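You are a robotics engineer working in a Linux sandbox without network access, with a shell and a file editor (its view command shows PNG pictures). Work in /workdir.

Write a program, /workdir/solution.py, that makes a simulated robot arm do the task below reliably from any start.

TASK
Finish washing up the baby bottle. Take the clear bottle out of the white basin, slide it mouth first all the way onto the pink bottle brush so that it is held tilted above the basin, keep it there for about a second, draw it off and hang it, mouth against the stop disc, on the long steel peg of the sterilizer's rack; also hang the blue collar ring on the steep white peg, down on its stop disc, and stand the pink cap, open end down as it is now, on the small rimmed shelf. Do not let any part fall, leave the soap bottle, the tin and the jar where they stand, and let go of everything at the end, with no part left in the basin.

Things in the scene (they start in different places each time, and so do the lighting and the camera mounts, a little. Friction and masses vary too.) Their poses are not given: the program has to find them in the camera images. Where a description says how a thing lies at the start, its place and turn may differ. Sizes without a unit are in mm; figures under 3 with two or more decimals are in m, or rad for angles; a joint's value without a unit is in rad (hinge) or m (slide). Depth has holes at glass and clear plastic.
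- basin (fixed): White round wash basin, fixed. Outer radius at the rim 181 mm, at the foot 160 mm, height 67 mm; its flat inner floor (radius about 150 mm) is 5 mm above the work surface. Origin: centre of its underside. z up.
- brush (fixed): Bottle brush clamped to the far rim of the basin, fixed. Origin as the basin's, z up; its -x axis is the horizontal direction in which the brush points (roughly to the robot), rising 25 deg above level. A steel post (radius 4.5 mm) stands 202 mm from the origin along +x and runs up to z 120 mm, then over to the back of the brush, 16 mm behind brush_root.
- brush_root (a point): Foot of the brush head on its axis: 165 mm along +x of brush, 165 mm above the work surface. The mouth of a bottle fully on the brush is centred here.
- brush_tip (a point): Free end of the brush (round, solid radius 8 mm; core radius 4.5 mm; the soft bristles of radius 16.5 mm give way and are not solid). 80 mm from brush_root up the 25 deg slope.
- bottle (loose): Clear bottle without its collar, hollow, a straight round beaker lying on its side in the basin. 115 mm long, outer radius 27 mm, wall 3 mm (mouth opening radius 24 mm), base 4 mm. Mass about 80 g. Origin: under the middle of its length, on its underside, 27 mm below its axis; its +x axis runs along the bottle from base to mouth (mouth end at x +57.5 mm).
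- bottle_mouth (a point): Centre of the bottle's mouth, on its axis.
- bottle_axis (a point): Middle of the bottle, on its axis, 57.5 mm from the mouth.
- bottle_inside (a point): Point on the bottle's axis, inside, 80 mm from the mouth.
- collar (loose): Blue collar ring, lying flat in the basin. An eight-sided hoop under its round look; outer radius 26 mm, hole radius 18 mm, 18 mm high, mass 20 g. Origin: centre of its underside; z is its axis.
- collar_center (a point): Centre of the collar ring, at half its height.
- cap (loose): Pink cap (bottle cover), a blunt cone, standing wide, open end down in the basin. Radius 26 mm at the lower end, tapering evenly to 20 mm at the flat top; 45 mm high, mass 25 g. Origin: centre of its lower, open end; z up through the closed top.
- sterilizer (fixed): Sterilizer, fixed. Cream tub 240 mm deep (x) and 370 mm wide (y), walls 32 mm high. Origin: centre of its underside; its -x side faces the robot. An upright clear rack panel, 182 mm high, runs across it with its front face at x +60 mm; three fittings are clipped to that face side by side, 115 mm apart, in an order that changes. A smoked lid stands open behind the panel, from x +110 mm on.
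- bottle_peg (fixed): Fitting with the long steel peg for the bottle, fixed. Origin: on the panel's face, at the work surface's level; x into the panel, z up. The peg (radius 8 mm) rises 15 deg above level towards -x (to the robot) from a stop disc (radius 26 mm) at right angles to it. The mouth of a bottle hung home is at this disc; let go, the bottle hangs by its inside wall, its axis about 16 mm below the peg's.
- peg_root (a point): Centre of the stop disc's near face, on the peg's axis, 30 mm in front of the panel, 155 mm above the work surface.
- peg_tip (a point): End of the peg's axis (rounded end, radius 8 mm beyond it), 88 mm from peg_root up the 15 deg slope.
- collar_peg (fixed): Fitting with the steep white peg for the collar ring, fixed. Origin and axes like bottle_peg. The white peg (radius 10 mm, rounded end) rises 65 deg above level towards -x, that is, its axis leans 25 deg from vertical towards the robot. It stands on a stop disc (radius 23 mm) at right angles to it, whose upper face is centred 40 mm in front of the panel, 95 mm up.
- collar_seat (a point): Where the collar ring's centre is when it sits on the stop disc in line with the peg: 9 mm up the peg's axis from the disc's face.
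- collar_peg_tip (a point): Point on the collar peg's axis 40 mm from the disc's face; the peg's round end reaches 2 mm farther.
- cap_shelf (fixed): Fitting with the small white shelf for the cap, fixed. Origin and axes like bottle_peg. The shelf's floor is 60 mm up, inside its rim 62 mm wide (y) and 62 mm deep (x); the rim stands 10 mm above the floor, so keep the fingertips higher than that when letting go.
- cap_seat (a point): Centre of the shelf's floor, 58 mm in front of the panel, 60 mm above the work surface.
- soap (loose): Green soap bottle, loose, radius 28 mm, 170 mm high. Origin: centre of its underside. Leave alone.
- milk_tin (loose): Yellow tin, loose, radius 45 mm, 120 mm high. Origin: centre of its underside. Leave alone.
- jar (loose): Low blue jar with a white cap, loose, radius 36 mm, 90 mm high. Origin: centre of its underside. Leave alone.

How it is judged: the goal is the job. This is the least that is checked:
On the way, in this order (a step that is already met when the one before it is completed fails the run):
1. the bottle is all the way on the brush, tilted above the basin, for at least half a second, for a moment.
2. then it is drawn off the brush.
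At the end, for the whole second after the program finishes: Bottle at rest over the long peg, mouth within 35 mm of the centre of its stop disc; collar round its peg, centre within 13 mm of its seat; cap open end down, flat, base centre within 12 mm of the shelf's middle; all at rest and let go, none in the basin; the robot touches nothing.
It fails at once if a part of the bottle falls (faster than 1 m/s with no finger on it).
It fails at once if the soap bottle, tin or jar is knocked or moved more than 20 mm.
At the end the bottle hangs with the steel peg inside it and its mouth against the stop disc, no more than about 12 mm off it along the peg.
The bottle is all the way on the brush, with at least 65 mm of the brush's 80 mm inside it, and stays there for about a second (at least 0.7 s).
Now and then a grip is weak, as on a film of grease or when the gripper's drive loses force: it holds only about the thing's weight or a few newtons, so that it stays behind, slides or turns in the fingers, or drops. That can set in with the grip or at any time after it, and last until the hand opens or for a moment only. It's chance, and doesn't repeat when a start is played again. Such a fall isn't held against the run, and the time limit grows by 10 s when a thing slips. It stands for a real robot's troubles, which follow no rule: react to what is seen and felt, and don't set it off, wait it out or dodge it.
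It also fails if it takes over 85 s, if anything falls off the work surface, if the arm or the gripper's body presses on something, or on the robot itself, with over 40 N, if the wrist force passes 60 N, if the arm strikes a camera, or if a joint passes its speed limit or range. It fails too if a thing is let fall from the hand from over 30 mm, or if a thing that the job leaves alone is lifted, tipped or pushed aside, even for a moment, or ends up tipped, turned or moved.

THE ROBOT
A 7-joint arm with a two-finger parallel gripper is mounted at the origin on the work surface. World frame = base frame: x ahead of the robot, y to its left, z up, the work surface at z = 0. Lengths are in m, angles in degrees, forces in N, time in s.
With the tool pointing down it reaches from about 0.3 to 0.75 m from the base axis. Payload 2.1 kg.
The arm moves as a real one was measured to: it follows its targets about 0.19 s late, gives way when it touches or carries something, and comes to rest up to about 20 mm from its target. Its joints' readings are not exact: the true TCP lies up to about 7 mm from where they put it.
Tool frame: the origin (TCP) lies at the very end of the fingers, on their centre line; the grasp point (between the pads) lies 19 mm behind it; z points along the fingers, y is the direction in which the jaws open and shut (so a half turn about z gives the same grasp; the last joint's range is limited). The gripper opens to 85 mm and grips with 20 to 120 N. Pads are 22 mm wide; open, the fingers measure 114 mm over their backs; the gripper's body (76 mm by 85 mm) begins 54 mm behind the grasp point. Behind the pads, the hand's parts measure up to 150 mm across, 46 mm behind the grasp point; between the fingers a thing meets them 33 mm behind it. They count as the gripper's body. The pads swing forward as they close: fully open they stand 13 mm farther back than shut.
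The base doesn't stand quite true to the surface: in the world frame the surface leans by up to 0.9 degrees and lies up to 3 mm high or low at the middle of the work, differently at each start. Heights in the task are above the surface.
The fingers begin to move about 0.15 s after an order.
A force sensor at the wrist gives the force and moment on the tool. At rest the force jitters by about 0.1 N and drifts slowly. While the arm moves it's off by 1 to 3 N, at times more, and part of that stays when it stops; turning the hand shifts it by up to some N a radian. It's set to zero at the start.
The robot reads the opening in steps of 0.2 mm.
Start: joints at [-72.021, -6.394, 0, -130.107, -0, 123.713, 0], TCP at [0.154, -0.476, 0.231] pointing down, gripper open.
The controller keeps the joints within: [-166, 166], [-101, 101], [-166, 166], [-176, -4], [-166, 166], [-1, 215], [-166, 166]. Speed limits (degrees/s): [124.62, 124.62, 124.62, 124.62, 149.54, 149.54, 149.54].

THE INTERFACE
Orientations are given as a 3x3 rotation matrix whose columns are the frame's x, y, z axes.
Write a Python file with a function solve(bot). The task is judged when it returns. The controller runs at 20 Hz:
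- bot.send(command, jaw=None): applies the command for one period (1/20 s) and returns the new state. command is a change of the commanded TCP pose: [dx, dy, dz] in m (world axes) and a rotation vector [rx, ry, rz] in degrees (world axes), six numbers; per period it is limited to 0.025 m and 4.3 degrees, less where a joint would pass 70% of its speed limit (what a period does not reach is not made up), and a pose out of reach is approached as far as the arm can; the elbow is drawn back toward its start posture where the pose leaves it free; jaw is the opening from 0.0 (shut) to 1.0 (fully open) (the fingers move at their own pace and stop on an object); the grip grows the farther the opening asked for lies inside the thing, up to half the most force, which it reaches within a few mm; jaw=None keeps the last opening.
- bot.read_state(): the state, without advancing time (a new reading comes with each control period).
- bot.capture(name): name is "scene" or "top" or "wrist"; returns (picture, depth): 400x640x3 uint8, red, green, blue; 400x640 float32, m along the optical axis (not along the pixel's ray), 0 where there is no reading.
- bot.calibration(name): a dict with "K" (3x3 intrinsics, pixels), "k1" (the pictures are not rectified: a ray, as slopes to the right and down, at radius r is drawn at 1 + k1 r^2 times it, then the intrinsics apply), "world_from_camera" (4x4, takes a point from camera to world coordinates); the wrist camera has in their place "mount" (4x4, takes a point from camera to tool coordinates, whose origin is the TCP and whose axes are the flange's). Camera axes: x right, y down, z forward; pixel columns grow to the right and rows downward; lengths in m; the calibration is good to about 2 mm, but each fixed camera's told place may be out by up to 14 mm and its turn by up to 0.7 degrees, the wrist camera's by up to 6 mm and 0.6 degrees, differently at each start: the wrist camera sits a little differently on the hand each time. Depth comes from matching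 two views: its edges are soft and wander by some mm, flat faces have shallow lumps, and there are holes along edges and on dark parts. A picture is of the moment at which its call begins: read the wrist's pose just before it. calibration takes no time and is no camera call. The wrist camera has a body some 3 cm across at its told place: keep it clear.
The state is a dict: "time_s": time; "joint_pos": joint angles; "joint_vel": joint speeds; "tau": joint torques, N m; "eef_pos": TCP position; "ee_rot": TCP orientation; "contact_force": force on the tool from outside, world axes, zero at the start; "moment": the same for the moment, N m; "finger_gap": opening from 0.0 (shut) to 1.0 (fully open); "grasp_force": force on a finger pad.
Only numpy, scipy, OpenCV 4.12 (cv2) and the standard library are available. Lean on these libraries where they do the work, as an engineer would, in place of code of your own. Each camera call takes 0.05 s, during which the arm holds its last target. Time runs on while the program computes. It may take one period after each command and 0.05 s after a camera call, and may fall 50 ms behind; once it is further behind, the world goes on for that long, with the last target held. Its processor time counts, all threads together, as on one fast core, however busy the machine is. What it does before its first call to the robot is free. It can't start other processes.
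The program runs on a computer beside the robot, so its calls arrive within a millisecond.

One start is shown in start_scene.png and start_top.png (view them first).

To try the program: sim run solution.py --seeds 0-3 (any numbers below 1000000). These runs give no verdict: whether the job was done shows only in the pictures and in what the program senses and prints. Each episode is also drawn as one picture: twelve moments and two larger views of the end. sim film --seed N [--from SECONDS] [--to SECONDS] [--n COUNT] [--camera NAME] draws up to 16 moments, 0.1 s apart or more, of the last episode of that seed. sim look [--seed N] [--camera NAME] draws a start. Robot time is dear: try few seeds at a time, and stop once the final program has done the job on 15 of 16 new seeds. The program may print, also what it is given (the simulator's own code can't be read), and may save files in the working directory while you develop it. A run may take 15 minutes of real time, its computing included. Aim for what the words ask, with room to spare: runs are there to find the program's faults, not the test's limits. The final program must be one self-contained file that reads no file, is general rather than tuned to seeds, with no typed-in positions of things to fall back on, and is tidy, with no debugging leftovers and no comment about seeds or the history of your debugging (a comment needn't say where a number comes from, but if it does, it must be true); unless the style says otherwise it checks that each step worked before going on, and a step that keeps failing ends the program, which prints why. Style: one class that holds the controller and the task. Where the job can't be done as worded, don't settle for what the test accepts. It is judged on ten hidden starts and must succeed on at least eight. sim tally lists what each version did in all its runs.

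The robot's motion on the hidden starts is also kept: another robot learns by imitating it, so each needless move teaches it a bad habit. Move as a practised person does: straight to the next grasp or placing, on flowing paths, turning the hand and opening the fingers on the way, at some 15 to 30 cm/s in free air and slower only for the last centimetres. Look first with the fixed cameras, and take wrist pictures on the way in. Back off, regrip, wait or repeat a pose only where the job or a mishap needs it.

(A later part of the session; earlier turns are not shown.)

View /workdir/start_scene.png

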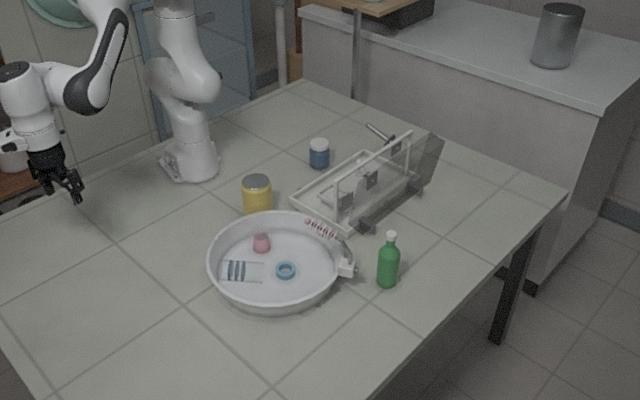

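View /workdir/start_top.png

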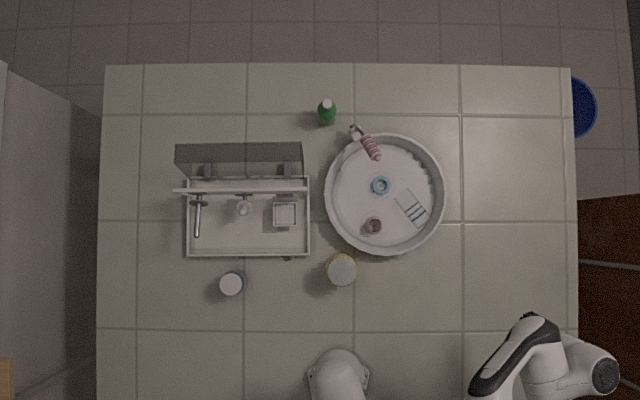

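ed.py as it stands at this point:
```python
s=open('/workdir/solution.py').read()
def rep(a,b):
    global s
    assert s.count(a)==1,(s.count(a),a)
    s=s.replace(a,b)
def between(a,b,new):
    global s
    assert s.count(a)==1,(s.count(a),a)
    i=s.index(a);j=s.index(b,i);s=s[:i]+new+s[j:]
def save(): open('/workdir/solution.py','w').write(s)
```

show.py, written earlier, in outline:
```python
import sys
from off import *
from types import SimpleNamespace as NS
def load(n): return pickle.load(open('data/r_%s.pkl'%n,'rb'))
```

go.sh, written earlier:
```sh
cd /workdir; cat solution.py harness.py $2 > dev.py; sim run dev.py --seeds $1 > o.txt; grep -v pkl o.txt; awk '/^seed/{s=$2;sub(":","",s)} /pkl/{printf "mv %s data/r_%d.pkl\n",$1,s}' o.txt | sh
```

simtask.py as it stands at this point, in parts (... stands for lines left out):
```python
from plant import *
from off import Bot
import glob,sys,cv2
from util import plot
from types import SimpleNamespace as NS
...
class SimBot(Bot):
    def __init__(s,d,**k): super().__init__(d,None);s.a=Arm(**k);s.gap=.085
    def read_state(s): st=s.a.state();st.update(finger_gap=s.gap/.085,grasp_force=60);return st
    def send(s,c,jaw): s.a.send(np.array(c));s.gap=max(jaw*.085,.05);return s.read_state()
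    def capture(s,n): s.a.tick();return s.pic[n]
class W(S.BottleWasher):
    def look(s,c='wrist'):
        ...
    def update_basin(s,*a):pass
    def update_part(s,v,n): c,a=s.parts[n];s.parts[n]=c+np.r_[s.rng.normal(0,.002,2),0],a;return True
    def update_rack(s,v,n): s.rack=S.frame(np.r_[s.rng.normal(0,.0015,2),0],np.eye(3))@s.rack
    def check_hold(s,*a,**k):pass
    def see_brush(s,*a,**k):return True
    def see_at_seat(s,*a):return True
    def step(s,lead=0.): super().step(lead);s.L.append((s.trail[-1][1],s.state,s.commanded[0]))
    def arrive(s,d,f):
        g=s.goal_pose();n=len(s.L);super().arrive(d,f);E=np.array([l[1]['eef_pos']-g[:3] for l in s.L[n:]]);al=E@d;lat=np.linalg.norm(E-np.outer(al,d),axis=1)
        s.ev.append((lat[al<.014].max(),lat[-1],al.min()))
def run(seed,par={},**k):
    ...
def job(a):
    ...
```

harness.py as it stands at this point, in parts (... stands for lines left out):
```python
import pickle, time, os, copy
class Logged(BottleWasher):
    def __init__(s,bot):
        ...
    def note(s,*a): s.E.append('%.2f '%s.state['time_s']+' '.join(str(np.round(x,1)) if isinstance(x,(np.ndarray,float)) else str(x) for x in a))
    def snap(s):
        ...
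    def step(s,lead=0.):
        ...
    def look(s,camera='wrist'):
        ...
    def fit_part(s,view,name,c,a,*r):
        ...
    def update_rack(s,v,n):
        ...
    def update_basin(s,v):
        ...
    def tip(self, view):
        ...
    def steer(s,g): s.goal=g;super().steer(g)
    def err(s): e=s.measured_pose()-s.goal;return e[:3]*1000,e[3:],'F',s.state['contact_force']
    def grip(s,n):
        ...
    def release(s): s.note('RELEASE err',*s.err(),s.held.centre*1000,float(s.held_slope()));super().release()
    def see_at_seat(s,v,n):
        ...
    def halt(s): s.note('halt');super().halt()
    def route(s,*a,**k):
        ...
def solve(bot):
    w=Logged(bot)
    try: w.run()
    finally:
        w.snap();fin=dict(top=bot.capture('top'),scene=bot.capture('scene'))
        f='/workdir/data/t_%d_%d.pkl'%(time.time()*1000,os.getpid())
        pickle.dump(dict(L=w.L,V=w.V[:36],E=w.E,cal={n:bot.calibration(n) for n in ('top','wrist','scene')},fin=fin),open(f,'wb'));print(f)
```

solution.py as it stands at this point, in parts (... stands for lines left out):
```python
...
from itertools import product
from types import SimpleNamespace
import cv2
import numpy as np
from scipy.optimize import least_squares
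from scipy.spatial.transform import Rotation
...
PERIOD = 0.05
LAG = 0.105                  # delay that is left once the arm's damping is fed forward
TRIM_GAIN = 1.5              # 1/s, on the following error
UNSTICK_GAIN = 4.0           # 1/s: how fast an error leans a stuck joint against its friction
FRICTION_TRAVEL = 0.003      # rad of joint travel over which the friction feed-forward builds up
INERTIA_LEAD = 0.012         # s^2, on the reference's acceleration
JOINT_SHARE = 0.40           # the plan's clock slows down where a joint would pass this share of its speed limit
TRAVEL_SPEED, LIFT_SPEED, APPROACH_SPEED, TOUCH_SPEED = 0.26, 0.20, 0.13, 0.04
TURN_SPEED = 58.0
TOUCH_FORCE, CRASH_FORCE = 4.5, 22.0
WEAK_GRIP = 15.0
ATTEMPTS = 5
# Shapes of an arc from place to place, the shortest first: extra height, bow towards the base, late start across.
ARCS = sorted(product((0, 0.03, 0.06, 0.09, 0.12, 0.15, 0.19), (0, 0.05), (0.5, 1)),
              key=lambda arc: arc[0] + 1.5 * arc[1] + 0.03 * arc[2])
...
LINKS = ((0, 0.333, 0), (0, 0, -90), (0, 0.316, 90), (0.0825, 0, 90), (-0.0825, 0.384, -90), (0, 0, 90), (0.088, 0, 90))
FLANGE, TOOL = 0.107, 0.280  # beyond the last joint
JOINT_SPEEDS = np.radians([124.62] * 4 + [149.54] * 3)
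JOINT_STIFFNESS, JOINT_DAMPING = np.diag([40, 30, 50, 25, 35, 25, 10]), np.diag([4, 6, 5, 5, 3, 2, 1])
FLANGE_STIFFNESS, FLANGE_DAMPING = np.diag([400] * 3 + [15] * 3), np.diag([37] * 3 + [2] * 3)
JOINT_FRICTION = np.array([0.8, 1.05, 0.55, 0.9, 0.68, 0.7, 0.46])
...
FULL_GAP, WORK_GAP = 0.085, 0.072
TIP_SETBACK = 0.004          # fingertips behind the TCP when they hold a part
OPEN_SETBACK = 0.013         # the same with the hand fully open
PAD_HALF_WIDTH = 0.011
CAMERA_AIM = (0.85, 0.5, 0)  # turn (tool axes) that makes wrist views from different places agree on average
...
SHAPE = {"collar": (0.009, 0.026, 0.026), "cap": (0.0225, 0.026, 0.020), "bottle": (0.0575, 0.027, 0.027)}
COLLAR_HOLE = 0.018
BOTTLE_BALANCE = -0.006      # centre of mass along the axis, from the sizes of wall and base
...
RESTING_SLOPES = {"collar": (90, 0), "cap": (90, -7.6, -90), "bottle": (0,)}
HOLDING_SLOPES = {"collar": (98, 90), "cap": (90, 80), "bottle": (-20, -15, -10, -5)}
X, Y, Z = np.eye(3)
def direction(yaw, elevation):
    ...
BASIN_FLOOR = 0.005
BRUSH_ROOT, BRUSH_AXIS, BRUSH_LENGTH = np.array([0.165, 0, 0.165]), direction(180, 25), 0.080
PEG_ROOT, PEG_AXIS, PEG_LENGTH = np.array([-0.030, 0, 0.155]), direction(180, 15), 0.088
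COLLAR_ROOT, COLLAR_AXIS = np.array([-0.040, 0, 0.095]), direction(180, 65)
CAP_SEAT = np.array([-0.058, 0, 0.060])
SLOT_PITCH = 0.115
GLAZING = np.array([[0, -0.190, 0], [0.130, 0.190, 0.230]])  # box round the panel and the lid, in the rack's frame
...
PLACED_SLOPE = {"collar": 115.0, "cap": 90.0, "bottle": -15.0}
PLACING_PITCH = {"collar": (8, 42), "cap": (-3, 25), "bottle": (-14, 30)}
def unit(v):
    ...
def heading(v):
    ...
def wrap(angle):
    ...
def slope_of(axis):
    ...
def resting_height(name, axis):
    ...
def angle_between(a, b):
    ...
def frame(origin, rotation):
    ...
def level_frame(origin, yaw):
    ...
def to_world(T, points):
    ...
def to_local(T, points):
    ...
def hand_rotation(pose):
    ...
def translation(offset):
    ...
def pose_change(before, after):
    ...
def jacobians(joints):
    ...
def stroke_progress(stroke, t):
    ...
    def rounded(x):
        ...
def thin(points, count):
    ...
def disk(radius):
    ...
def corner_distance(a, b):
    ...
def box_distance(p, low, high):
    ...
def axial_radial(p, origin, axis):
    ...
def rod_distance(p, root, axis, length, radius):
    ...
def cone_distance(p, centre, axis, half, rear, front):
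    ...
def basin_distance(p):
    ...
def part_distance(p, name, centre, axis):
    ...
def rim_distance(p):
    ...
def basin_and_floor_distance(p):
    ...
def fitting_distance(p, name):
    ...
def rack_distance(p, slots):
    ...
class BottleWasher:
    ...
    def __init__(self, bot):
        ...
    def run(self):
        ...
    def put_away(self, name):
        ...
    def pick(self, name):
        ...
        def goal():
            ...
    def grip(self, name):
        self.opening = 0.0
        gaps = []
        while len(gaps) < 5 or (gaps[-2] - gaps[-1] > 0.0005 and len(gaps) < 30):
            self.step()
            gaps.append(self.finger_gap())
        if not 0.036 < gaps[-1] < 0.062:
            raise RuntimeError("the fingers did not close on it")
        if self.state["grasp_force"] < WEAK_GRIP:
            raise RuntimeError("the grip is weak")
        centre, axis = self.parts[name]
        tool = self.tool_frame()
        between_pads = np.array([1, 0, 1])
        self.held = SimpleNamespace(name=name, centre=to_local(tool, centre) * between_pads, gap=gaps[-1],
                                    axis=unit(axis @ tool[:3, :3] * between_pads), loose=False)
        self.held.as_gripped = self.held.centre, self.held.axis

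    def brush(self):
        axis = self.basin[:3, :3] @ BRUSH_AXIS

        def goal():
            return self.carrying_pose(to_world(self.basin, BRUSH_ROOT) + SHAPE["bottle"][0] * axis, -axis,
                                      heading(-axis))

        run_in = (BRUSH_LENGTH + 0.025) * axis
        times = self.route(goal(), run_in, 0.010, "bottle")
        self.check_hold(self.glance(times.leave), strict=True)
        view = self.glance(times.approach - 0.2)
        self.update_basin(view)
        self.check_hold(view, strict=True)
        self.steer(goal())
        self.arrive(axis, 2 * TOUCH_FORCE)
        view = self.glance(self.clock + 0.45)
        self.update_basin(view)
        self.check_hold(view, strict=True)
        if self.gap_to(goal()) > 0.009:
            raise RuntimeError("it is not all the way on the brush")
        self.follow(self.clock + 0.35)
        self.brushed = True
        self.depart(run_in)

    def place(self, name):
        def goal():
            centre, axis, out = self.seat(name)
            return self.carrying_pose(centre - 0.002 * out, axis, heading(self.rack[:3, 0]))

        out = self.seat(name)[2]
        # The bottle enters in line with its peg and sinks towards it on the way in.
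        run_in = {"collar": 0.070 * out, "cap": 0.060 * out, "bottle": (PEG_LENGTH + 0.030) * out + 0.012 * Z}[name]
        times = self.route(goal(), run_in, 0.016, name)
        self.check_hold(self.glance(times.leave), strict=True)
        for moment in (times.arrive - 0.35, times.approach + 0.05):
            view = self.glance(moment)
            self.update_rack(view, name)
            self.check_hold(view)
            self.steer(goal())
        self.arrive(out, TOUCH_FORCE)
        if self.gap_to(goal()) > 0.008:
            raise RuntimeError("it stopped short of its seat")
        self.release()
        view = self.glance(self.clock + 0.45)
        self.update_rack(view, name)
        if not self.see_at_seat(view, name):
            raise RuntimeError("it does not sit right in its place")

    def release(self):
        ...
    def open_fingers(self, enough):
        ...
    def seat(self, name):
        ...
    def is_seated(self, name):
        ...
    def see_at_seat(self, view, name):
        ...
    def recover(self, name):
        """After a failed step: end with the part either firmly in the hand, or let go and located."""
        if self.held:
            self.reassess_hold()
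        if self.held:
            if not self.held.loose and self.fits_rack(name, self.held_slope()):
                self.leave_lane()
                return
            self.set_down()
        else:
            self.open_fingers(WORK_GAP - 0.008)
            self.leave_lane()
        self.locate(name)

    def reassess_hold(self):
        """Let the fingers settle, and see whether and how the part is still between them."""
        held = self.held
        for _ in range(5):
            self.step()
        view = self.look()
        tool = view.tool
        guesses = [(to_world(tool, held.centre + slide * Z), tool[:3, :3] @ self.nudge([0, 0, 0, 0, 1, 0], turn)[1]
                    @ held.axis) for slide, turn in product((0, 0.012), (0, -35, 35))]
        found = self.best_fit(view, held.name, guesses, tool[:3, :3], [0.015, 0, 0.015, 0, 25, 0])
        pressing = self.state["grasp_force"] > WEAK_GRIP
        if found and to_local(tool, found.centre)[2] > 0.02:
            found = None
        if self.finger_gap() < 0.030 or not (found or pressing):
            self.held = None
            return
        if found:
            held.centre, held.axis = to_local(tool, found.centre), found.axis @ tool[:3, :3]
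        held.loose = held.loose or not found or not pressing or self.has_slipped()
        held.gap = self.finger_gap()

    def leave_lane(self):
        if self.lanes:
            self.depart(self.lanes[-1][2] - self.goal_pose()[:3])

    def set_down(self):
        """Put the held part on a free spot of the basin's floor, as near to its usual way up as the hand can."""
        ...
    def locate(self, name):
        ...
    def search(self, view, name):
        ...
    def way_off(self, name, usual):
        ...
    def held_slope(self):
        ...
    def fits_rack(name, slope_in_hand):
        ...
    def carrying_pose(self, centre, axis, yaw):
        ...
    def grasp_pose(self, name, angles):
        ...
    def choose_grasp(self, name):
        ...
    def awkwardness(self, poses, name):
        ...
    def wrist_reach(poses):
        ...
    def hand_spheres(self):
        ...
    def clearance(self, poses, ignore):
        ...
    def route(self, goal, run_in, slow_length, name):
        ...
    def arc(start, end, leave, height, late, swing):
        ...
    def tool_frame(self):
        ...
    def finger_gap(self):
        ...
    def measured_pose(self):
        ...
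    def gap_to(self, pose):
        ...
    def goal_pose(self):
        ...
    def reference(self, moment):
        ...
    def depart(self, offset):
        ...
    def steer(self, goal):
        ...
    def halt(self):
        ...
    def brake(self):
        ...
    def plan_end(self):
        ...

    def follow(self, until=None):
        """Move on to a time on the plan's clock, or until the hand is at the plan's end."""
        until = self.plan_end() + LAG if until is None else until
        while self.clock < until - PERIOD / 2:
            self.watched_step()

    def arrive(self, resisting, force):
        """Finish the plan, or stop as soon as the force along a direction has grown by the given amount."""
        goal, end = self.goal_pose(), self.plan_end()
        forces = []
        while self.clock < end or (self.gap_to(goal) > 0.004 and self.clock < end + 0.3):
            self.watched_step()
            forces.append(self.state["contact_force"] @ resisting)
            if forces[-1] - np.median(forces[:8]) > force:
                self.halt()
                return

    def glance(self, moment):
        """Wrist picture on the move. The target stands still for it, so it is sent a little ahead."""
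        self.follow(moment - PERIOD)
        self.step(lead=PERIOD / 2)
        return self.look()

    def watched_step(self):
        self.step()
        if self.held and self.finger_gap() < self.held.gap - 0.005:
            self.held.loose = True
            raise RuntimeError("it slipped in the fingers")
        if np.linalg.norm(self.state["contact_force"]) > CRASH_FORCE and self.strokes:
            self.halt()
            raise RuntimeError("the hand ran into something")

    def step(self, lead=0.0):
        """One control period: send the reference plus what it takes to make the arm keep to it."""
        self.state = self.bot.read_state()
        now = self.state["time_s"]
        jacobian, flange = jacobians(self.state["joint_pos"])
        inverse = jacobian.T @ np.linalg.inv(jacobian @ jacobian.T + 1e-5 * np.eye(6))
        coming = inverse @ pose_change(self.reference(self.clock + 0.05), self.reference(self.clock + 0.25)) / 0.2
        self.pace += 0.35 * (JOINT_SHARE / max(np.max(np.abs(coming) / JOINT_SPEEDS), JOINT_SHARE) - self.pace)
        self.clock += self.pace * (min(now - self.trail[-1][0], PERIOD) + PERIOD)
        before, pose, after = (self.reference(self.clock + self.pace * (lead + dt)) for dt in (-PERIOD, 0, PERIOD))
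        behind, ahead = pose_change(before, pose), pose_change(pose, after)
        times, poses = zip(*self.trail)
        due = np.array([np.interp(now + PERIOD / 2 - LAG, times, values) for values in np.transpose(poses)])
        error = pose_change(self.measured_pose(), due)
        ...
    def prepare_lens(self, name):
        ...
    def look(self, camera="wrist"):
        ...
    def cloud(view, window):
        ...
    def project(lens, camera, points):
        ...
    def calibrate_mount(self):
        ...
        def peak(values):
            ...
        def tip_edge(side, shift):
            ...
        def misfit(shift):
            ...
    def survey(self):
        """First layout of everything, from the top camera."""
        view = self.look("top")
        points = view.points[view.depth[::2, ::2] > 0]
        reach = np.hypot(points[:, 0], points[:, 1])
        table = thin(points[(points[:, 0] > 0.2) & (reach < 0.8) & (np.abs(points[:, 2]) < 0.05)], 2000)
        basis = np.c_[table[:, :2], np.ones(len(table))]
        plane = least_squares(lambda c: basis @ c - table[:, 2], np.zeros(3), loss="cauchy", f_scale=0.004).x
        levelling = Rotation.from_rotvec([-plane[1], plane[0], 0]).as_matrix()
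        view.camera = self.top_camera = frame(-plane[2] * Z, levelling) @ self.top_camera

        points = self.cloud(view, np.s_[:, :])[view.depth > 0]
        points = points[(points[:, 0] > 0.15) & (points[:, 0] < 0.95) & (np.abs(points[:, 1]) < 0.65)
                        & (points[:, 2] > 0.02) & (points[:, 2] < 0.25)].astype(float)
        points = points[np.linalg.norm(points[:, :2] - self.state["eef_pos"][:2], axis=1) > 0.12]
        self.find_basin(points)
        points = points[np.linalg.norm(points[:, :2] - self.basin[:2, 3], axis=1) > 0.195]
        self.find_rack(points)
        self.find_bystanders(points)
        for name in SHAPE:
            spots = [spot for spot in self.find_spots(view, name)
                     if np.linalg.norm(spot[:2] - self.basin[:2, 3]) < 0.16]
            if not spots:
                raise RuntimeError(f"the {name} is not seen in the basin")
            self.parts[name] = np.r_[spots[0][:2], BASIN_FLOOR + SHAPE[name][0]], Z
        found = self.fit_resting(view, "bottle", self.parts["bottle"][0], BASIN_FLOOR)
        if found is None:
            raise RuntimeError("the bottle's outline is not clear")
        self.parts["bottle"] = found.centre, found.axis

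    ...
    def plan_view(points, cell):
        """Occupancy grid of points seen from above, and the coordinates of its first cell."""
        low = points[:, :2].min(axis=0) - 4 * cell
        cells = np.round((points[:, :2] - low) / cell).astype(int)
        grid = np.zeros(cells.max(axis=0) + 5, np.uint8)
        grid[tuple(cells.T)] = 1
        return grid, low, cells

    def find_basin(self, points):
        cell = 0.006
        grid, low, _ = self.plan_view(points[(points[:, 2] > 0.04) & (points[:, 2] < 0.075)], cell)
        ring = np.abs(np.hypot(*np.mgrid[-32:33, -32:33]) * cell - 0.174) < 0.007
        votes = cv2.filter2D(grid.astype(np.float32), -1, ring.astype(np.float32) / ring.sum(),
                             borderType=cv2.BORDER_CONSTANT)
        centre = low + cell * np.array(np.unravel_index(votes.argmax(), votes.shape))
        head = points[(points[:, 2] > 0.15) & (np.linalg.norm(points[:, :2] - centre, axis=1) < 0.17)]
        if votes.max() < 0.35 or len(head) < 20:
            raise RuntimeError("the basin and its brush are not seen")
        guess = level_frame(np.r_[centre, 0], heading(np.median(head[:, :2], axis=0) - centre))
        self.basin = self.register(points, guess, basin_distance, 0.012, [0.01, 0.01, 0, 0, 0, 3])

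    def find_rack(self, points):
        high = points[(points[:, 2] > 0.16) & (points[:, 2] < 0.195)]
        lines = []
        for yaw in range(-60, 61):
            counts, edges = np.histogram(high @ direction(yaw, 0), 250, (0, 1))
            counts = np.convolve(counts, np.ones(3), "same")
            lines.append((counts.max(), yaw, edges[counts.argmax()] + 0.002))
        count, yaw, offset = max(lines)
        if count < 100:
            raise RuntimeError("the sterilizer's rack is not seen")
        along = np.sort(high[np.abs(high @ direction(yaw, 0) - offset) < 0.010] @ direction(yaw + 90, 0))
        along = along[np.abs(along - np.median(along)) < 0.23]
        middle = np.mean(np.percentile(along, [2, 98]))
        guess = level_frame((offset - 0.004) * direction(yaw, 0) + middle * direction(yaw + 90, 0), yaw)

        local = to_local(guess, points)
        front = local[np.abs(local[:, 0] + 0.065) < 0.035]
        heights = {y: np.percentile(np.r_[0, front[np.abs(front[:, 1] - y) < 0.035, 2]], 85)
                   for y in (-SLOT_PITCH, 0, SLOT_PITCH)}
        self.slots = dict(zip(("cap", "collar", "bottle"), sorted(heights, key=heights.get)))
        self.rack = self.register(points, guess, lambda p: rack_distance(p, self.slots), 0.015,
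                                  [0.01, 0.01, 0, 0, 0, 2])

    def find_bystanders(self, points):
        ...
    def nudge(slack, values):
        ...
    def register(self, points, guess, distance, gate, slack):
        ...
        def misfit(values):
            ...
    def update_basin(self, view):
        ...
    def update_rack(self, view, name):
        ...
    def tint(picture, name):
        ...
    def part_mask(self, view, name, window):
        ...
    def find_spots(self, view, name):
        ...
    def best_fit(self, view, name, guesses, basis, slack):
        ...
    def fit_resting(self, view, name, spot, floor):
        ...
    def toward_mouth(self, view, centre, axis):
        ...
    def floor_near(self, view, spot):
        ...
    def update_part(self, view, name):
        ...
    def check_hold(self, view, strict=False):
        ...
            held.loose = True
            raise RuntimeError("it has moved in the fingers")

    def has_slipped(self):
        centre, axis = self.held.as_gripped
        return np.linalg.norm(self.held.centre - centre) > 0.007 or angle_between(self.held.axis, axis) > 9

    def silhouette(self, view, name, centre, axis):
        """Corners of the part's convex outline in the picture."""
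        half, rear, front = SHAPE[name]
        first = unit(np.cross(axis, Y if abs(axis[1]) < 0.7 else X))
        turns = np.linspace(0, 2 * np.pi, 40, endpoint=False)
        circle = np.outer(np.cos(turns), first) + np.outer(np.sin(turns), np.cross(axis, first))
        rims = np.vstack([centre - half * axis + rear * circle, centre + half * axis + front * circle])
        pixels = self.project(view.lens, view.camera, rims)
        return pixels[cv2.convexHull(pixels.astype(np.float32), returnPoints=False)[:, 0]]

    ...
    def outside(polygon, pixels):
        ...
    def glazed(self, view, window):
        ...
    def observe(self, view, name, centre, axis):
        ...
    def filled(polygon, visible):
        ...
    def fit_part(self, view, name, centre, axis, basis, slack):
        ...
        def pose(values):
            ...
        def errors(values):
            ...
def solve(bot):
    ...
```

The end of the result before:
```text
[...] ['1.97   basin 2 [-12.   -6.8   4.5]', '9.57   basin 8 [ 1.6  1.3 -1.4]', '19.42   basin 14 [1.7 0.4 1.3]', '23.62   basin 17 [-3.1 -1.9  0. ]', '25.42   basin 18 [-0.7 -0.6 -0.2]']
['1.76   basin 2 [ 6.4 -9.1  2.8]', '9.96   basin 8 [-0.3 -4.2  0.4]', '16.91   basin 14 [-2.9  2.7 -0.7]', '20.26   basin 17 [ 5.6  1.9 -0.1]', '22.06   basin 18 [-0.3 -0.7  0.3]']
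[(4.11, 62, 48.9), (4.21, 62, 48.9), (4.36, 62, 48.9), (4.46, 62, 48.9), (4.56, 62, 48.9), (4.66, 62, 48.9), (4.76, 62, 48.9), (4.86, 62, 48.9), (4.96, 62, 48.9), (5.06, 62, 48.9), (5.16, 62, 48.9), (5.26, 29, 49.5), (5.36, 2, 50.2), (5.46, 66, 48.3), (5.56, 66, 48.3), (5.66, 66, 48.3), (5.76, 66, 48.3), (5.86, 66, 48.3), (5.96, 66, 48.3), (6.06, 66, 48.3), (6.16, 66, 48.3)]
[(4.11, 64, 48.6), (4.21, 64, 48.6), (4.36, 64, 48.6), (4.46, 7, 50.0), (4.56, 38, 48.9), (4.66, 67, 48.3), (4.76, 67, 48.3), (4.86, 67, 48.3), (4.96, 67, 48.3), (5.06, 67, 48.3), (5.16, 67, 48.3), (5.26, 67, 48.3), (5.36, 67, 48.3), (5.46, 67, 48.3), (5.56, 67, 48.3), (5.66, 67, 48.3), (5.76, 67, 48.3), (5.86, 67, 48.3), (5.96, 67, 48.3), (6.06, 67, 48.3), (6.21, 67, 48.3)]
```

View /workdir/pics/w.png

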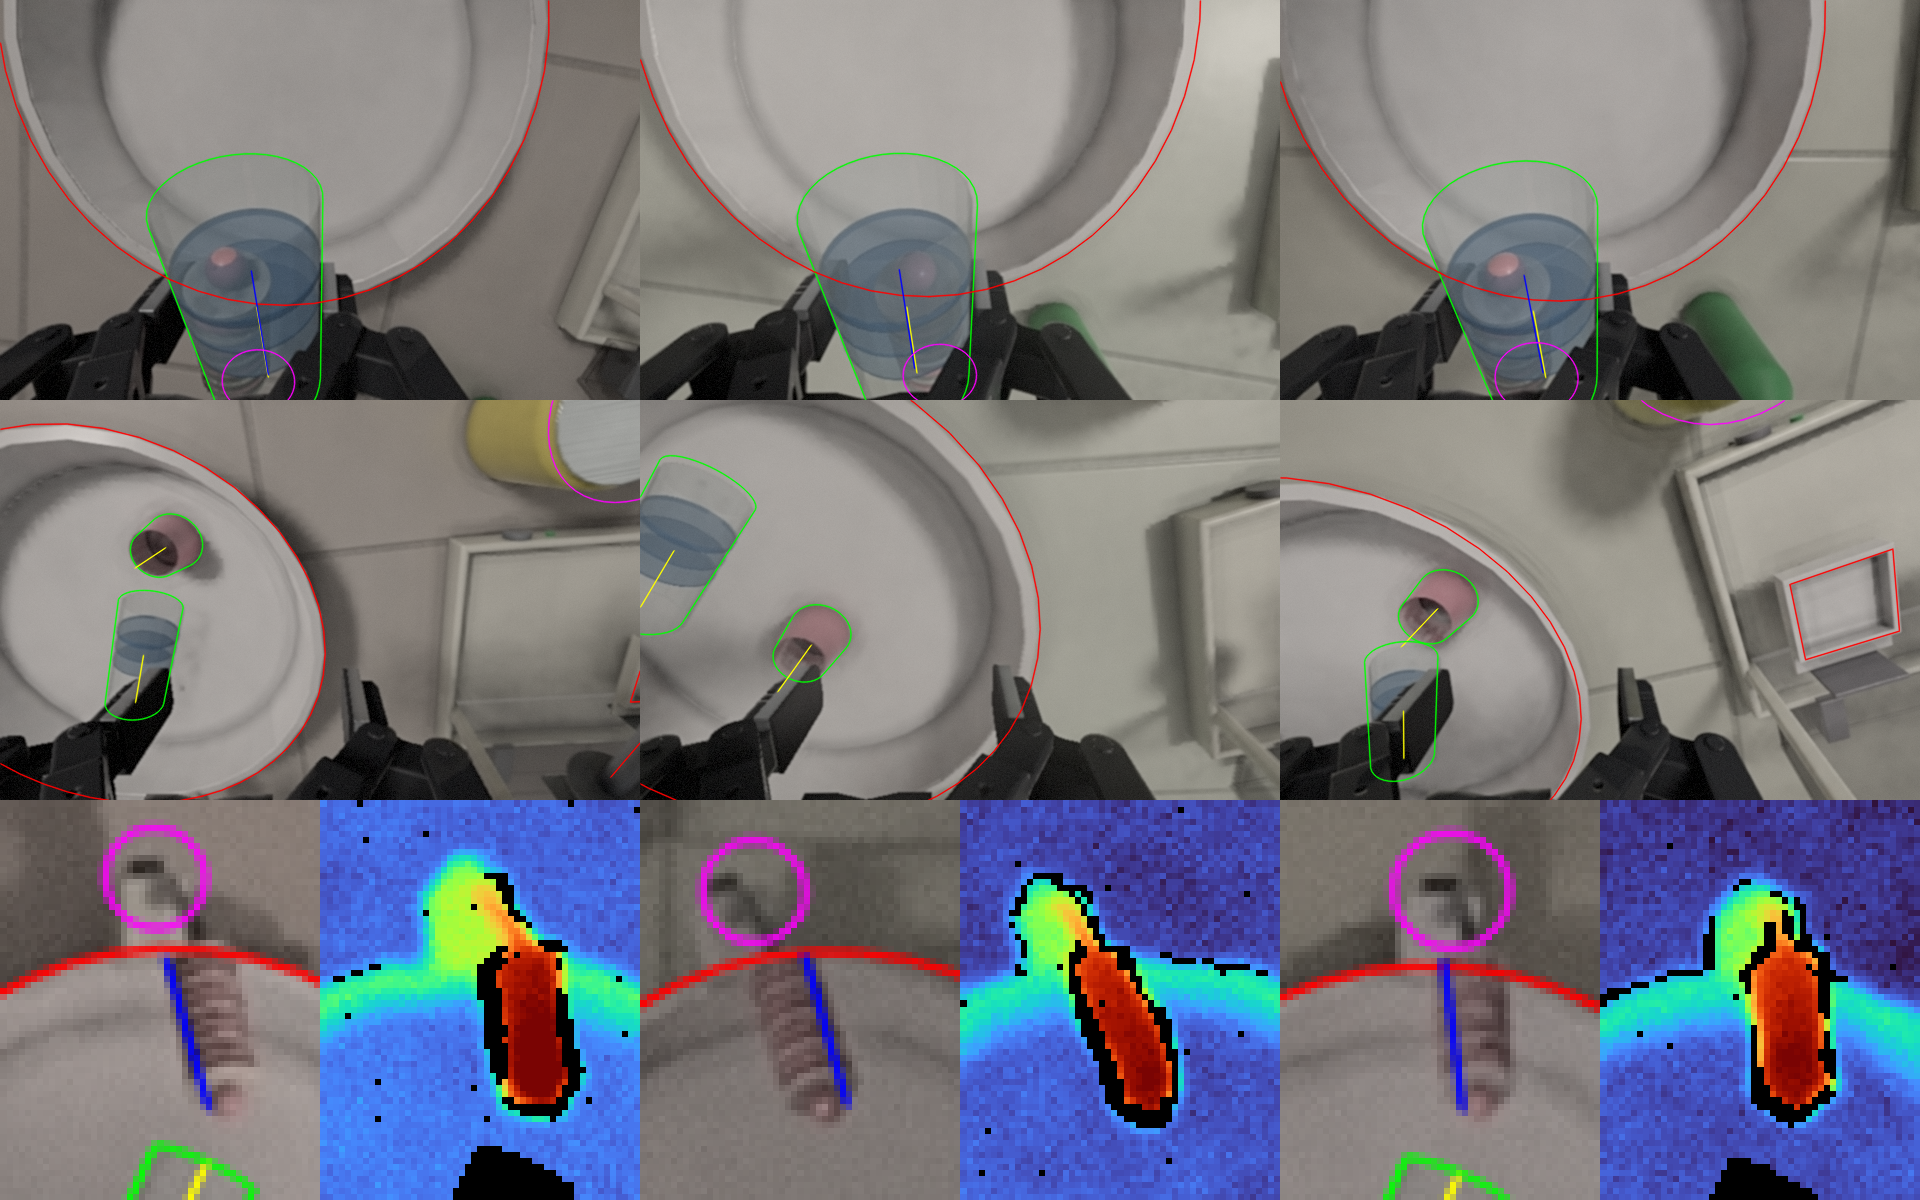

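```bash
cd /workdir; export OMP_NUM_THREADS=1 OPENBLAS_NUM_THREADS=1; python3 - <<'E'
from ed import *
rep('self.find_basin(points)','self.find_basin(view, points)')
rep('def find_basin(self, points)','def find_basin(self, view, points)')
between('''        guess = level_frame(np.r_[centre, 0], heading(np.median''','    def find_rack','''        rim = points[np.abs(points[:, 2] - 0.06) < 0.012]
        origin = self.register(rim, level_frame(np.r_[centre, 0], 0), rim_distance, 0.02, [0.01, 0.01, 0, 0, 0, 0])[:3, 3]

        # The head's colour places it more sharply than its depth does.
        zone = np.zeros(view.depth.shape, np.uint8)
        zone[tuple(np.round(self.project(view.lens, view.camera, head)).astype(int).T[::-1])] = 1
        zone = cv2.dilate(zone, disk(4)) > 0
        tint = self.tint(view.picture, "cap")[zone]
        weights = np.maximum(tint - (tint.min() + 0.3 * np.ptp(tint)), 0)
        ray = view.camera[:3, :3] @ np.average(view.lens["rays"][zone], axis=0, weights=weights)
        height = (BRUSH_ROOT + BRUSH_LENGTH / 2 * BRUSH_AXIS)[2]
        middle = view.camera[:3, 3] + ray * (height - view.camera[2, 3]) / ray[2]
        self.basin = level_frame(origin, heading(middle - origin))

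''')
rep('self.check_hold(self.glance(times.leave), strict=True)\n        view = self.glance(times.approach - 0.2)','self.check_hold(self.glance(times.leave))\n        view = self.glance(times.approach - 0.2)')
import ed; ed.s=ed.s.replace(', strict=True)',')')
between('    def check_hold','    def silhouette','''    def check_hold(self, view):
        """Measure how the part sits between the fingers."""
        held, tool = self.held, view.tool
        found = self.fit_part(view, held.name, to_world(tool, held.centre), tool[:3, :3] @ held.axis, tool[:3, :3],
                              [0.01, 0, 0.01, 0, 10, 0])
        if found is None:
            raise RuntimeError("it is not seen where it was in the fingers")
        held.centre, held.axis = to_local(tool, found.centre), found.axis @ tool[:3, :3]
        if self.needs_new_grip():
            raise RuntimeError("it has moved in the fingers")

    def needs_new_grip(self):
        """Over the basin any slip or lasting weakness does; nearer the rack it is safer to carry on and allow for it."""
        held = self.held
        centre, axis = held.as_gripped
        doubtful = (np.linalg.norm(held.centre - centre) > 0.007 or angle_between(held.axis, axis) > 9
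                    or held.weak_for > 0.3)
        over_basin = np.linalg.norm(self.state["eef_pos"][:2] - self.basin[:2, 3]) < 0.18
        held.loose = held.loose or (doubtful and over_basin) or not self.fits_rack(held.name, self.held_slope())
        return held.loose

''')
rep('loose=False)','loose=False, weak_for=0.0)')
between('    def arrive(','    def glance','''    def arrive(self, resisting, force):
        """Finish the plan, or stop as soon as the force along a direction has grown by the given amount."""
        goal, end = self.goal_pose(), self.plan_end()
        forces = []
        while self.clock < end or (self.gap_to(goal) > 0.004 and self.clock < end + 0.3):
            self.watched_step()
            forces.append(self.state["contact_force"] @ resisting)
            if forces[-1] - np.median(forces[:8]) > force:
                self.halt()
                return

''')
between('    def watched_step','    def step(','''    def watched_step(self):
        """A step that reacts to a grip giving way and to a force that lasts."""
        before = self.state["contact_force"]
        self.step()
        held = self.held
        if held:
            held.weak_for = held.weak_for + PERIOD if self.state["grasp_force"] < WEAK_GRIP else 0.0
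            if self.finger_gap() < held.gap - 0.005:
                held.loose = True
                raise RuntimeError("it slipped in the fingers")
            if held.weak_for and not held.loose and self.needs_new_grip():
                raise RuntimeError("the grip has gone weak")
        force = np.linalg.norm(self.state["contact_force"])
        if force > CRASH_FORCE and force > np.linalg.norm(before) > CRASH_FORCE / 2 and self.strokes:
            self.halt()
            raise RuntimeError("the hand ran into something")

''')
rep('''        if self.gap_to(goal()) > 0.008:
            raise RuntimeError("it stopped short of its seat")''','''        if self.gap_to(goal()) > 0.006:
            self.check_hold(self.look())
        if self.gap_to(goal()) > 0.008:
            raise RuntimeError("it stopped short of its seat")''')
between('''        guesses = [(to_world(tool, held.centre + slide''','    def leave_lane','''        guesses = [(to_world(tool, held.centre + slide * Z),
                    tool[:3, :3] @ Rotation.from_euler("y", turn, degrees=True).apply(held.axis))
                   for turn, slide in product((0, -35, 35), (0, 0.012))]
        slack = [0.015, 0, 0.015, 0, 20, 0]
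        found = self.fit_part(view, held.name, *guesses[0], tool[:3, :3], slack)
        if not found or found.misfit > 1.1:
            found = self.best_fit(view, held.name, guesses, tool[:3, :3], slack)
        if found and to_local(tool, found.centre)[2] > 0.015:
            found = None
        if self.finger_gap() < 0.030 or not (found or self.state["grasp_force"] > WEAK_GRIP):
            self.held = None
            return
        if found:
            held.centre, held.axis = to_local(tool, found.centre), found.axis @ tool[:3, :3]
        held.loose = held.loose or not found
        held.gap = self.finger_gap()

''')
rep('if not self.held.loose and self.fits_rack(name, self.held_slope()):','if not self.needs_new_grip():')
rep('0.26, 0.20, 0.13, 0.04','0.26, 0.20, 0.13, 0.035')
save()
h=open('harness.py').read()
h=h.replace("        w.snap();fin=","""        if w.rack is not None and not w.held:
            R=[]
            for k in range(6):
                v=BottleWasher.look(w);f=BottleWasher.fit_part(w,v,'bottle',*w.parts['bottle'],np.eye(3),[.01,.01,.005,5,5,5])
                if f:R.append(np.r_[f.centre*1000,f.axis*57])
            if R:w.note('SEAT after-end spread of bottle pose',np.ptp(R,axis=0))
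        w.snap();fin=""")
open('harness.py','w').write(h)
E
cat > t25.py <<'E'
from show import *
import re
for n in (2,3,4,5,7,8,9,10,11,12,13):
    d=load(n);e=[e for e in d['E'] if 'BRUSH' in e][-1];lat=float(re.search(r'\[([^\]]*)\]',e)[1].split()[1])
    w,v=restore(d,1);old=S.heading(w.basin[:3,0]);b=w.bot;b.pic['top']=(d['V'][1]['picture'],d['V'][1]['depth']);w2=S.BottleWasher(b);w2.survey()
    print(n,'tip seen at',lat,'new heading predicts %.1f'%(np.radians(S.heading(w2.basin[:3,0])-old)*92))
E
python3 t25.py; python3 off.py | wc -l; python3 simtask.py "[{}]"
```

```text
2 tip seen at -2.6 new heading predicts -1.2
3 tip seen at 0.5 new heading predicts 2.7
4 tip seen at 0.0 new heading predicts 1.8
5 tip seen at -2.7 new heading predicts -1.1
7 tip seen at 1.3 new heading predicts 3.2
8 tip seen at -9.9 new heading predicts -7.6
9 tip seen at 7.1 new heading predicts 6.3
10 tip seen at -7.2 new heading predicts -6.3
11 tip seen at -4.5 new heading predicts -2.8
12 tip seen at 4.0 new heading predicts 3.5
13 tip seen at 2.5 new heading predicts 0.5
16
{} [1.21, 2.5, 0.84, -0.59, 2.46, 6.38, 28.91, 15.01, 0.25]
```

```bash
cd /workdir && wc -l solution.py && sed -n 1,420p solution.py
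```

```bash
cd /workdir && sed -n 420,850p solution.py
```

```bash
cd /workdir && sed -n 850,1300p solution.py
```

```bash
cd /workdir && cat go.sh harness.py sum.py; ls
```

```text
1263 solution.py
"""Finish washing up the baby bottle: collar onto its peg, cap onto its shelf, bottle over the brush and onto its peg.

The top camera gives a first layout, and wrist pictures taken on the move refine it. The small parts go first, which
leaves the fingers room beside the bottle and keeps the hand away from it once it hangs.

Lengths are in m and angles in degrees. A hand pose is [x, y, z, yaw, pitch, roll]: with all angles zero the tool
points down with the wrist camera on the robot's side, and positive pitch swings the fingers forward. A part's pose
is (centre, axis); the axis runs to the bottle's mouth and to the cap's closed top.
"""
from itertools import product
from types import SimpleNamespace

import cv2
import numpy as np
from scipy.optimize import least_squares
from scipy.spatial.transform import Rotation

cv2.setNumThreads(1)

# Control and motion.
PERIOD = 0.05
LAG = 0.105                  # delay that is left once the arm's damping is fed forward
TRIM_GAIN = 1.5              # 1/s, on the following error
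UNSTICK_GAIN = 4.0           # 1/s: how fast an error leans a stuck joint against its friction
FRICTION_TRAVEL = 0.003      # rad of joint travel over which the friction feed-forward builds up
INERTIA_LEAD = 0.012         # s^2, on the reference's acceleration
JOINT_SHARE = 0.40           # the plan's clock slows down where a joint would pass this share of its speed limit
TRAVEL_SPEED, LIFT_SPEED, APPROACH_SPEED, TOUCH_SPEED = 0.26, 0.20, 0.13, 0.035
TURN_SPEED = 58.0
TOUCH_FORCE, CRASH_FORCE = 4.5, 22.0
WEAK_GRIP = 15.0
ATTEMPTS = 5
# Shapes of an arc from place to place, the shortest first: extra height, bow towards the base, late start across.
ARCS = sorted(product((0, 0.03, 0.06, 0.09, 0.12, 0.15, 0.19), (0, 0.05), (0.5, 1)),
              key=lambda arc: arc[0] + 1.5 * arc[1] + 0.03 * arc[2])

# Arm: link geometry (a, d, alpha), and the give, damping and friction of its drives as identified from its torques.
LINKS = ((0, 0.333, 0), (0, 0, -90), (0, 0.316, 90), (0.0825, 0, 90), (-0.0825, 0.384, -90), (0, 0, 90), (0.088, 0, 90))
FLANGE, TOOL = 0.107, 0.280  # beyond the last joint
JOINT_SPEEDS = np.radians([124.62] * 4 + [149.54] * 3)
JOINT_STIFFNESS, JOINT_DAMPING = np.diag([40, 30, 50, 25, 35, 25, 10]), np.diag([4, 6, 5, 5, 3, 2, 1])
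FLANGE_STIFFNESS, FLANGE_DAMPING = np.diag([400] * 3 + [15] * 3), np.diag([37] * 3 + [2] * 3)
JOINT_FRICTION = np.array([0.8, 1.05, 0.55, 0.9, 0.68, 0.7, 0.46])

# Hand.
FULL_GAP, WORK_GAP = 0.085, 0.072
TIP_SETBACK = 0.004          # fingertips behind the TCP when they hold a part
OPEN_SETBACK = 0.013         # the same with the hand fully open
PAD_HALF_WIDTH = 0.011
CAMERA_AIM = (0.85, 0.5, 0)  # turn (tool axes) that makes wrist views from different places agree on average

# Parts as cone sections: half length, radius at the rear end of the axis, radius at its front end.
SHAPE = {"collar": (0.009, 0.026, 0.026), "cap": (0.0225, 0.026, 0.020), "bottle": (0.0575, 0.027, 0.027)}
COLLAR_HOLE = 0.018
BOTTLE_BALANCE = -0.006      # centre of mass along the axis, from the sizes of wall and base

# Slopes of a part's axis: as it can lie on a level floor (the usual way first), and as it is best held in a hand
# at zero pitch (the best first).
RESTING_SLOPES = {"collar": (90, 0), "cap": (90, -7.6, -90), "bottle": (0,)}
HOLDING_SLOPES = {"collar": (98, 90), "cap": (90, 80), "bottle": (-20, -15, -10, -5)}

X, Y, Z = np.eye(3)


def direction(yaw, elevation):
    yaw, elevation = np.radians([yaw, elevation])
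    return np.array([np.cos(yaw) * np.cos(elevation), np.sin(yaw) * np.cos(elevation), np.sin(elevation)])


# Fixtures. The brush is given in the basin's frame, a fitting in its own frame on the panel's face.
BASIN_FLOOR = 0.005
BRUSH_ROOT, BRUSH_AXIS, BRUSH_LENGTH = np.array([0.165, 0, 0.165]), direction(180, 25), 0.080
PEG_ROOT, PEG_AXIS, PEG_LENGTH = np.array([-0.030, 0, 0.155]), direction(180, 15), 0.088
COLLAR_ROOT, COLLAR_AXIS = np.array([-0.040, 0, 0.095]), direction(180, 65)
CAP_SEAT = np.array([-0.058, 0, 0.060])
SLOT_PITCH = 0.115
GLAZING = np.array([[0, -0.190, 0], [0.130, 0.190, 0.230]])  # box round the panel and the lid, in the rack's frame

# Slope of each part's axis at its place on the rack, and the hand pitches that leave room there.
PLACED_SLOPE = {"collar": 115.0, "cap": 90.0, "bottle": -15.0}
PLACING_PITCH = {"collar": (8, 42), "cap": (-3, 25), "bottle": (-14, 30)}


def unit(v):
    return v / np.linalg.norm(v)


def heading(v):
    return np.degrees(np.arctan2(v[1], v[0]))


def wrap(angle):
    return (angle + 180) % 360 - 180


def slope_of(axis):
    return np.degrees(np.arcsin(np.clip(axis[2], -1, 1)))


def resting_height(name, axis):
    """Height of a part's centre above its lowest point."""
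    half, rear, front = SHAPE[name]
    level = np.hypot(axis[0], axis[1])
    return max(half * axis[2] + rear * level, front * level - half * axis[2])


def angle_between(a, b):
    return np.degrees(np.arccos(np.clip(a @ b, -1, 1)))


def frame(origin, rotation):
    result = np.eye(4)
    result[:3, :3], result[:3, 3] = rotation, origin
    return result


def level_frame(origin, yaw):
    return frame(origin, Rotation.from_euler("z", yaw, degrees=True).as_matrix())


def to_world(T, points):
    return points @ T[:3, :3].T + T[:3, 3]


def to_local(T, points):
    return (points - T[:3, 3]) @ T[:3, :3]


def hand_rotation(pose):
    """Tool orientation of one hand pose or of an array of them."""
    angles = pose[..., [3, 5, 4]] * [1, 1, -1]
    return Rotation.from_euler("ZXY", angles, degrees=True).as_matrix() * [1, -1, -1]


def translation(offset):
    return np.r_[offset, 0, 0, 0]


def pose_change(before, after):
    """Shift and rotation vector (rad) from one hand pose to another."""
    return np.r_[after[:3] - before[:3], Rotation.from_matrix(hand_rotation(after) @ hand_rotation(before).T).as_rotvec()]


def jacobians(joints):
    """Jacobians of the TCP and of the flange."""
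    link, axes, origins = np.eye(4), [], []
    for (a, d, alpha), angle in zip(LINKS, np.radians(joints)):
        ca, sa, c, s = np.cos(np.radians(alpha)), np.sin(np.radians(alpha)), np.cos(angle), np.sin(angle)
        link = link @ [[c, -s, 0, a], [s * ca, c * ca, -sa, -d * sa], [s * sa, c * sa, ca, d * ca], [0, 0, 0, 1]]
        axes.append(link[:3, 2])
        origins.append(link[:3, 3])
    return [np.hstack([np.cross(axes, origins[-1] + length * axes[-1] - np.array(origins)), axes]).T
            for length in (TOOL, FLANGE)]


def stroke_progress(stroke, t):
    """Share of a stroke done at time t: steady speed from start to end, ramped about both."""
    start, end, ramp, _ = stroke

    def rounded(x):
        return np.clip(x + ramp / 2, 0, ramp) ** 2 / (2 * ramp) + np.maximum(x - ramp / 2, 0)

    return (rounded(t - start) - rounded(t - end)) / (end - start)


def thin(points, count):
    return points[np.linspace(0, len(points) - 1, min(count, len(points))).astype(int)]


def disk(radius):
    return cv2.getStructuringElement(cv2.MORPH_ELLIPSE, (2 * radius + 1,) * 2)


# Signed distances from points p (n x 3) to the shapes in the scene.
def corner_distance(a, b):
    return np.hypot(np.maximum(a, 0), np.maximum(b, 0)) + np.minimum(np.maximum(a, b), 0)


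def box_distance(p, low, high):
    d = np.maximum(low - p, p - high)
    return corner_distance(corner_distance(d[:, 0], d[:, 1]), d[:, 2])


def axial_radial(p, origin, axis):
    p = p - origin
    along = p @ axis
    return along, np.sqrt(np.maximum(np.einsum("ij,ij->i", p, p) - along ** 2, 0))


def rod_distance(p, root, axis, length, radius):
    along, across = axial_radial(p, root, axis)
    return np.hypot(along - np.clip(along, 0, length), across) - radius


def cone_distance(p, centre, axis, half, rear, front):
    along, across = axial_radial(p, centre, axis)
    return corner_distance(across - np.interp(along, [-half, half], [rear, front]), np.abs(along) - half)


def basin_distance(p):
    """Basin wall and brush head."""
    wall = corner_distance(np.abs(np.hypot(p[:, 0], p[:, 1]) - 0.1575 - 0.285 * p[:, 2]) - 0.0043, p[:, 2] - 0.067)
    bristles = cone_distance(p, BRUSH_ROOT + 0.035 * BRUSH_AXIS, BRUSH_AXIS, 0.035, 0.0165, 0.0165)
    return np.minimum.reduce([wall, bristles, rod_distance(p, BRUSH_ROOT, BRUSH_AXIS, BRUSH_LENGTH, 0.008)])


def part_distance(p, name, centre, axis):
    solid = cone_distance(p, centre, axis, *SHAPE[name])
    return np.maximum(solid, COLLAR_HOLE - axial_radial(p, centre, axis)[1]) if name == "collar" else solid


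def rim_distance(p):
    return np.hypot(p[:, 0], p[:, 1]) - 0.175


def basin_and_floor_distance(p):
    return np.minimum(basin_distance(p), p[:, 2] - BASIN_FLOOR * (np.hypot(p[:, 0], p[:, 1]) < 0.16))


def fitting_distance(p, name):
    if name == "bottle":
        return np.minimum(rod_distance(p, PEG_ROOT, PEG_AXIS, PEG_LENGTH, 0.008),
                          cone_distance(p, PEG_ROOT - 0.003 * PEG_AXIS, PEG_AXIS, 0.003, 0.026, 0.026))
    if name == "collar":
        return np.minimum(rod_distance(p, COLLAR_ROOT, COLLAR_AXIS, 0.032, 0.010),
                          cone_distance(p, COLLAR_ROOT - 0.003 * COLLAR_AXIS, COLLAR_AXIS, 0.003, 0.023, 0.023))
    square = np.abs(p[:, :2] - CAP_SEAT[:2]).max(axis=1)
    return np.minimum(corner_distance(np.abs(square - 0.0325) - 0.0015, np.abs(p[:, 2] - 0.062) - 0.008),
                      box_distance(p, [-0.092, -0.034, 0.052], [0, 0.034, 0.060]))


def rack_distance(p, slots):
    """Tub, panel frame and fittings; the rack's origin is under the middle of the panel's face."""
    tub = np.maximum(np.abs(p[:, 0] + 0.060) - 0.120, np.abs(p[:, 1]) - 0.185)
    border = np.maximum(np.abs(p[:, 1]) - 0.180, p[:, 2] - 0.182)
    shapes = [corner_distance(tub, p[:, 2] - 0.011), corner_distance(np.abs(tub + 0.004) - 0.004, p[:, 2] - 0.032),
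              corner_distance(np.abs(border + 0.005) - 0.005, np.abs(p[:, 0] - 0.004) - 0.005)]
    return np.minimum.reduce(shapes + [fitting_distance(p - y * Y, name) for name, y in slots.items()])


class BottleWasher:
    """The controller and the task. A step that fails raises RuntimeError with the reason."""

    def __init__(self, bot):
        self.bot = bot
        self.state = bot.read_state()
        self.lenses = {name: self.prepare_lens(name) for name in ("top", "wrist")}
        self.mount = self.lenses["wrist"]["mount"].copy()
        self.top_camera = self.lenses["top"]["world_from_camera"].copy()

        self.basin = self.rack = None
        self.slots, self.parts, self.bystanders = {}, {}, []
        self.layout_checked = self.brushed = False
        self.held = None                     # name, centre and axis in the tool frame, finger gap

        self.origin = self.measured_pose()   # the reference pose is origin plus the strokes' progress
        self.strokes, self.clock, self.pace = [], 0.0, 1.0
        self.lanes = []                      # (from, until, exit): when the only way out is straight to exit
        self.trail = [(self.state["time_s"], self.origin)]
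        self.commanded = self.state["eef_pos"], Rotation.from_matrix(self.state["ee_rot"])
        self.trim, self.leaning = np.zeros(6), np.zeros(7)
        self.opening = FULL_GAP

    # ------------------------------------------------------------------ task

    def run(self):
        try:
            self.calibrate_mount()
            self.survey()
            for name in ("collar", "cap", "bottle"):
                self.put_away(name)
            self.follow()
            print("Done: the bottle is brushed, and bottle, collar and cap are on the rack.")
        except RuntimeError as reason:
            print(f"Stopped: {reason}.")

    def put_away(self, name):
        mishap = None
        for _ in range(ATTEMPTS):
            try:
                if mishap:
                    self.recover(name)
                    if not self.held and self.is_seated(name) and (name != "bottle" or self.brushed):
                        return
                if not self.held:
                    self.pick(name)
                if not self.fits_rack(name, self.held_slope()):
                    raise RuntimeError("it has to be turned over first")
                if name == "bottle" and not self.brushed:
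                    self.brush()
                self.place(name)
                return
            except RuntimeError as reason:
                mishap = reason
                print(f"{self.state['time_s']:.1f} s, {name}: {reason}")
                self.brake()
        raise RuntimeError(f"the {name} is not put away after {ATTEMPTS} attempts ({mishap})")

    def pick(self, name):
        angles = self.choose_grasp(name)
        first_axis = self.parts[name][1]

        def goal():
            turn = wrap(heading(self.parts[name][1]) - heading(first_axis)) if abs(first_axis[2]) < 0.7 else 0
            return self.grasp_pose(name, angles + [turn, 0, 0])

        self.opening = WORK_GAP
        back = -hand_rotation(goal())[:, 2]
        times = self.route(goal(), 0.060 * back, 0.012, name)
        seen = False
        for number, moment in enumerate((times.arrive - 0.30, times.approach + 0.15)):
            view = self.glance(moment)
            if number == 0:
                self.update_basin(view)
            seen = self.update_part(view, name) or seen
            self.steer(goal())
        if not seen:
            raise RuntimeError("it is not where it was last seen")
        self.arrive(back, 2 * TOUCH_FORCE)
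        if self.gap_to(goal()) > 0.007:
            raise RuntimeError("the fingers met something on the way down")
        self.grip(name)
        self.depart(self.way_off(name, 0.045 * Z))

    def grip(self, name):
        self.opening = 0.0
        gaps = []
        while len(gaps) < 5 or (gaps[-2] - gaps[-1] > 0.0005 and len(gaps) < 30):
            self.step()
            gaps.append(self.finger_gap())
        if not 0.036 < gaps[-1] < 0.062:
            raise RuntimeError("the fingers did not close on it")
        if self.state["grasp_force"] < WEAK_GRIP:
            raise RuntimeError("the grip is weak")
        centre, axis = self.parts[name]
        tool = self.tool_frame()
        between_pads = np.array([1, 0, 1])
        self.held = SimpleNamespace(name=name, centre=to_local(tool, centre) * between_pads, gap=gaps[-1],
                                    axis=unit(axis @ tool[:3, :3] * between_pads), loose=False, weak_for=0.0)
        self.held.as_gripped = self.held.centre, self.held.axis

    def brush(self):
        axis = self.basin[:3, :3] @ BRUSH_AXIS

        def goal():
            return self.carrying_pose(to_world(self.basin, BRUSH_ROOT) + SHAPE["bottle"][0] * axis, -axis,
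                                      heading(-axis))

        run_in = (BRUSH_LENGTH + 0.025) * axis
        times = self.route(goal(), run_in, 0.010, "bottle")
        self.check_hold(self.glance(times.leave))
        view = self.glance(times.approach - 0.2)
        self.update_basin(view)
        self.check_hold(view)
        self.steer(goal())
        self.arrive(axis, 2 * TOUCH_FORCE)
        view = self.glance(self.clock + 0.45)
        self.update_basin(view)
        self.check_hold(view)
        if self.gap_to(goal()) > 0.009:
            raise RuntimeError("it is not all the way on the brush")
        self.follow(self.clock + 0.35)
        self.brushed = True
        self.depart(run_in)

    def place(self, name):
        def goal():
            centre, axis, out = self.seat(name)
            return self.carrying_pose(centre - 0.002 * out, axis, heading(self.rack[:3, 0]))

        out = self.seat(name)[2]
        # The bottle enters in line with its peg and sinks towards it on the way in.
        run_in = {"collar": 0.070 * out, "cap": 0.060 * out, "bottle": (PEG_LENGTH + 0.030) * out + 0.012 * Z}[name]
        times = self.route(goal(), run_in, 0.016, name)
        self.check_hold(self.glance(times.leave))
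        for moment in (times.arrive - 0.35, times.approach + 0.05):
            view = self.glance(moment)
            self.update_rack(view, name)
            self.check_hold(view)
            self.steer(goal())
        self.arrive(out, TOUCH_FORCE)
        if self.gap_to(goal()) > 0.006:
            self.check_hold(self.look())
        if self.gap_to(goal()) > 0.008:
            raise RuntimeError("it stopped short of its seat")
        self.release()
        view = self.glance(self.clock + 0.45)
        self.update_rack(view, name)
        if not self.see_at_seat(view, name):
            raise RuntimeError("it does not sit right in its place")

    def release(self):
        """Open the fingers and start to draw them back."""
        held, self.held = self.held, None
        tool = self.tool_frame()
        self.parts[held.name] = to_world(tool, held.centre), tool[:3, :3] @ held.axis
        self.open_fingers(held.gap + 0.008)
        self.depart(-0.060 * tool[:3, 2])

    def open_fingers(self, enough):
        self.opening = WORK_GAP
        deadline = self.clock + 1.5
        while self.finger_gap() < enough:
            if self.clock > deadline:
                raise RuntimeError("the fingers did not open")
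            self.step()

    def seat(self, name):
        """Centre and axis of a part as it is let go on the rack, and the direction in which it would come off."""
        half = SHAPE[name][0]
        if name == "bottle":
            centre, axis, out = PEG_ROOT + half * PEG_AXIS + 0.013 * direction(180, -75), -PEG_AXIS, PEG_AXIS
        elif name == "collar":
            centre, axis, out = COLLAR_ROOT + half * COLLAR_AXIS + 0.002 * direction(180, -25), COLLAR_AXIS, COLLAR_AXIS
        else:
            centre, axis, out = CAP_SEAT + half * Z, Z, Z
        rotation = self.rack[:3, :3]
        return to_world(self.rack, centre + self.slots[name] * Y), rotation @ axis, rotation @ out

    def is_seated(self, name):
```

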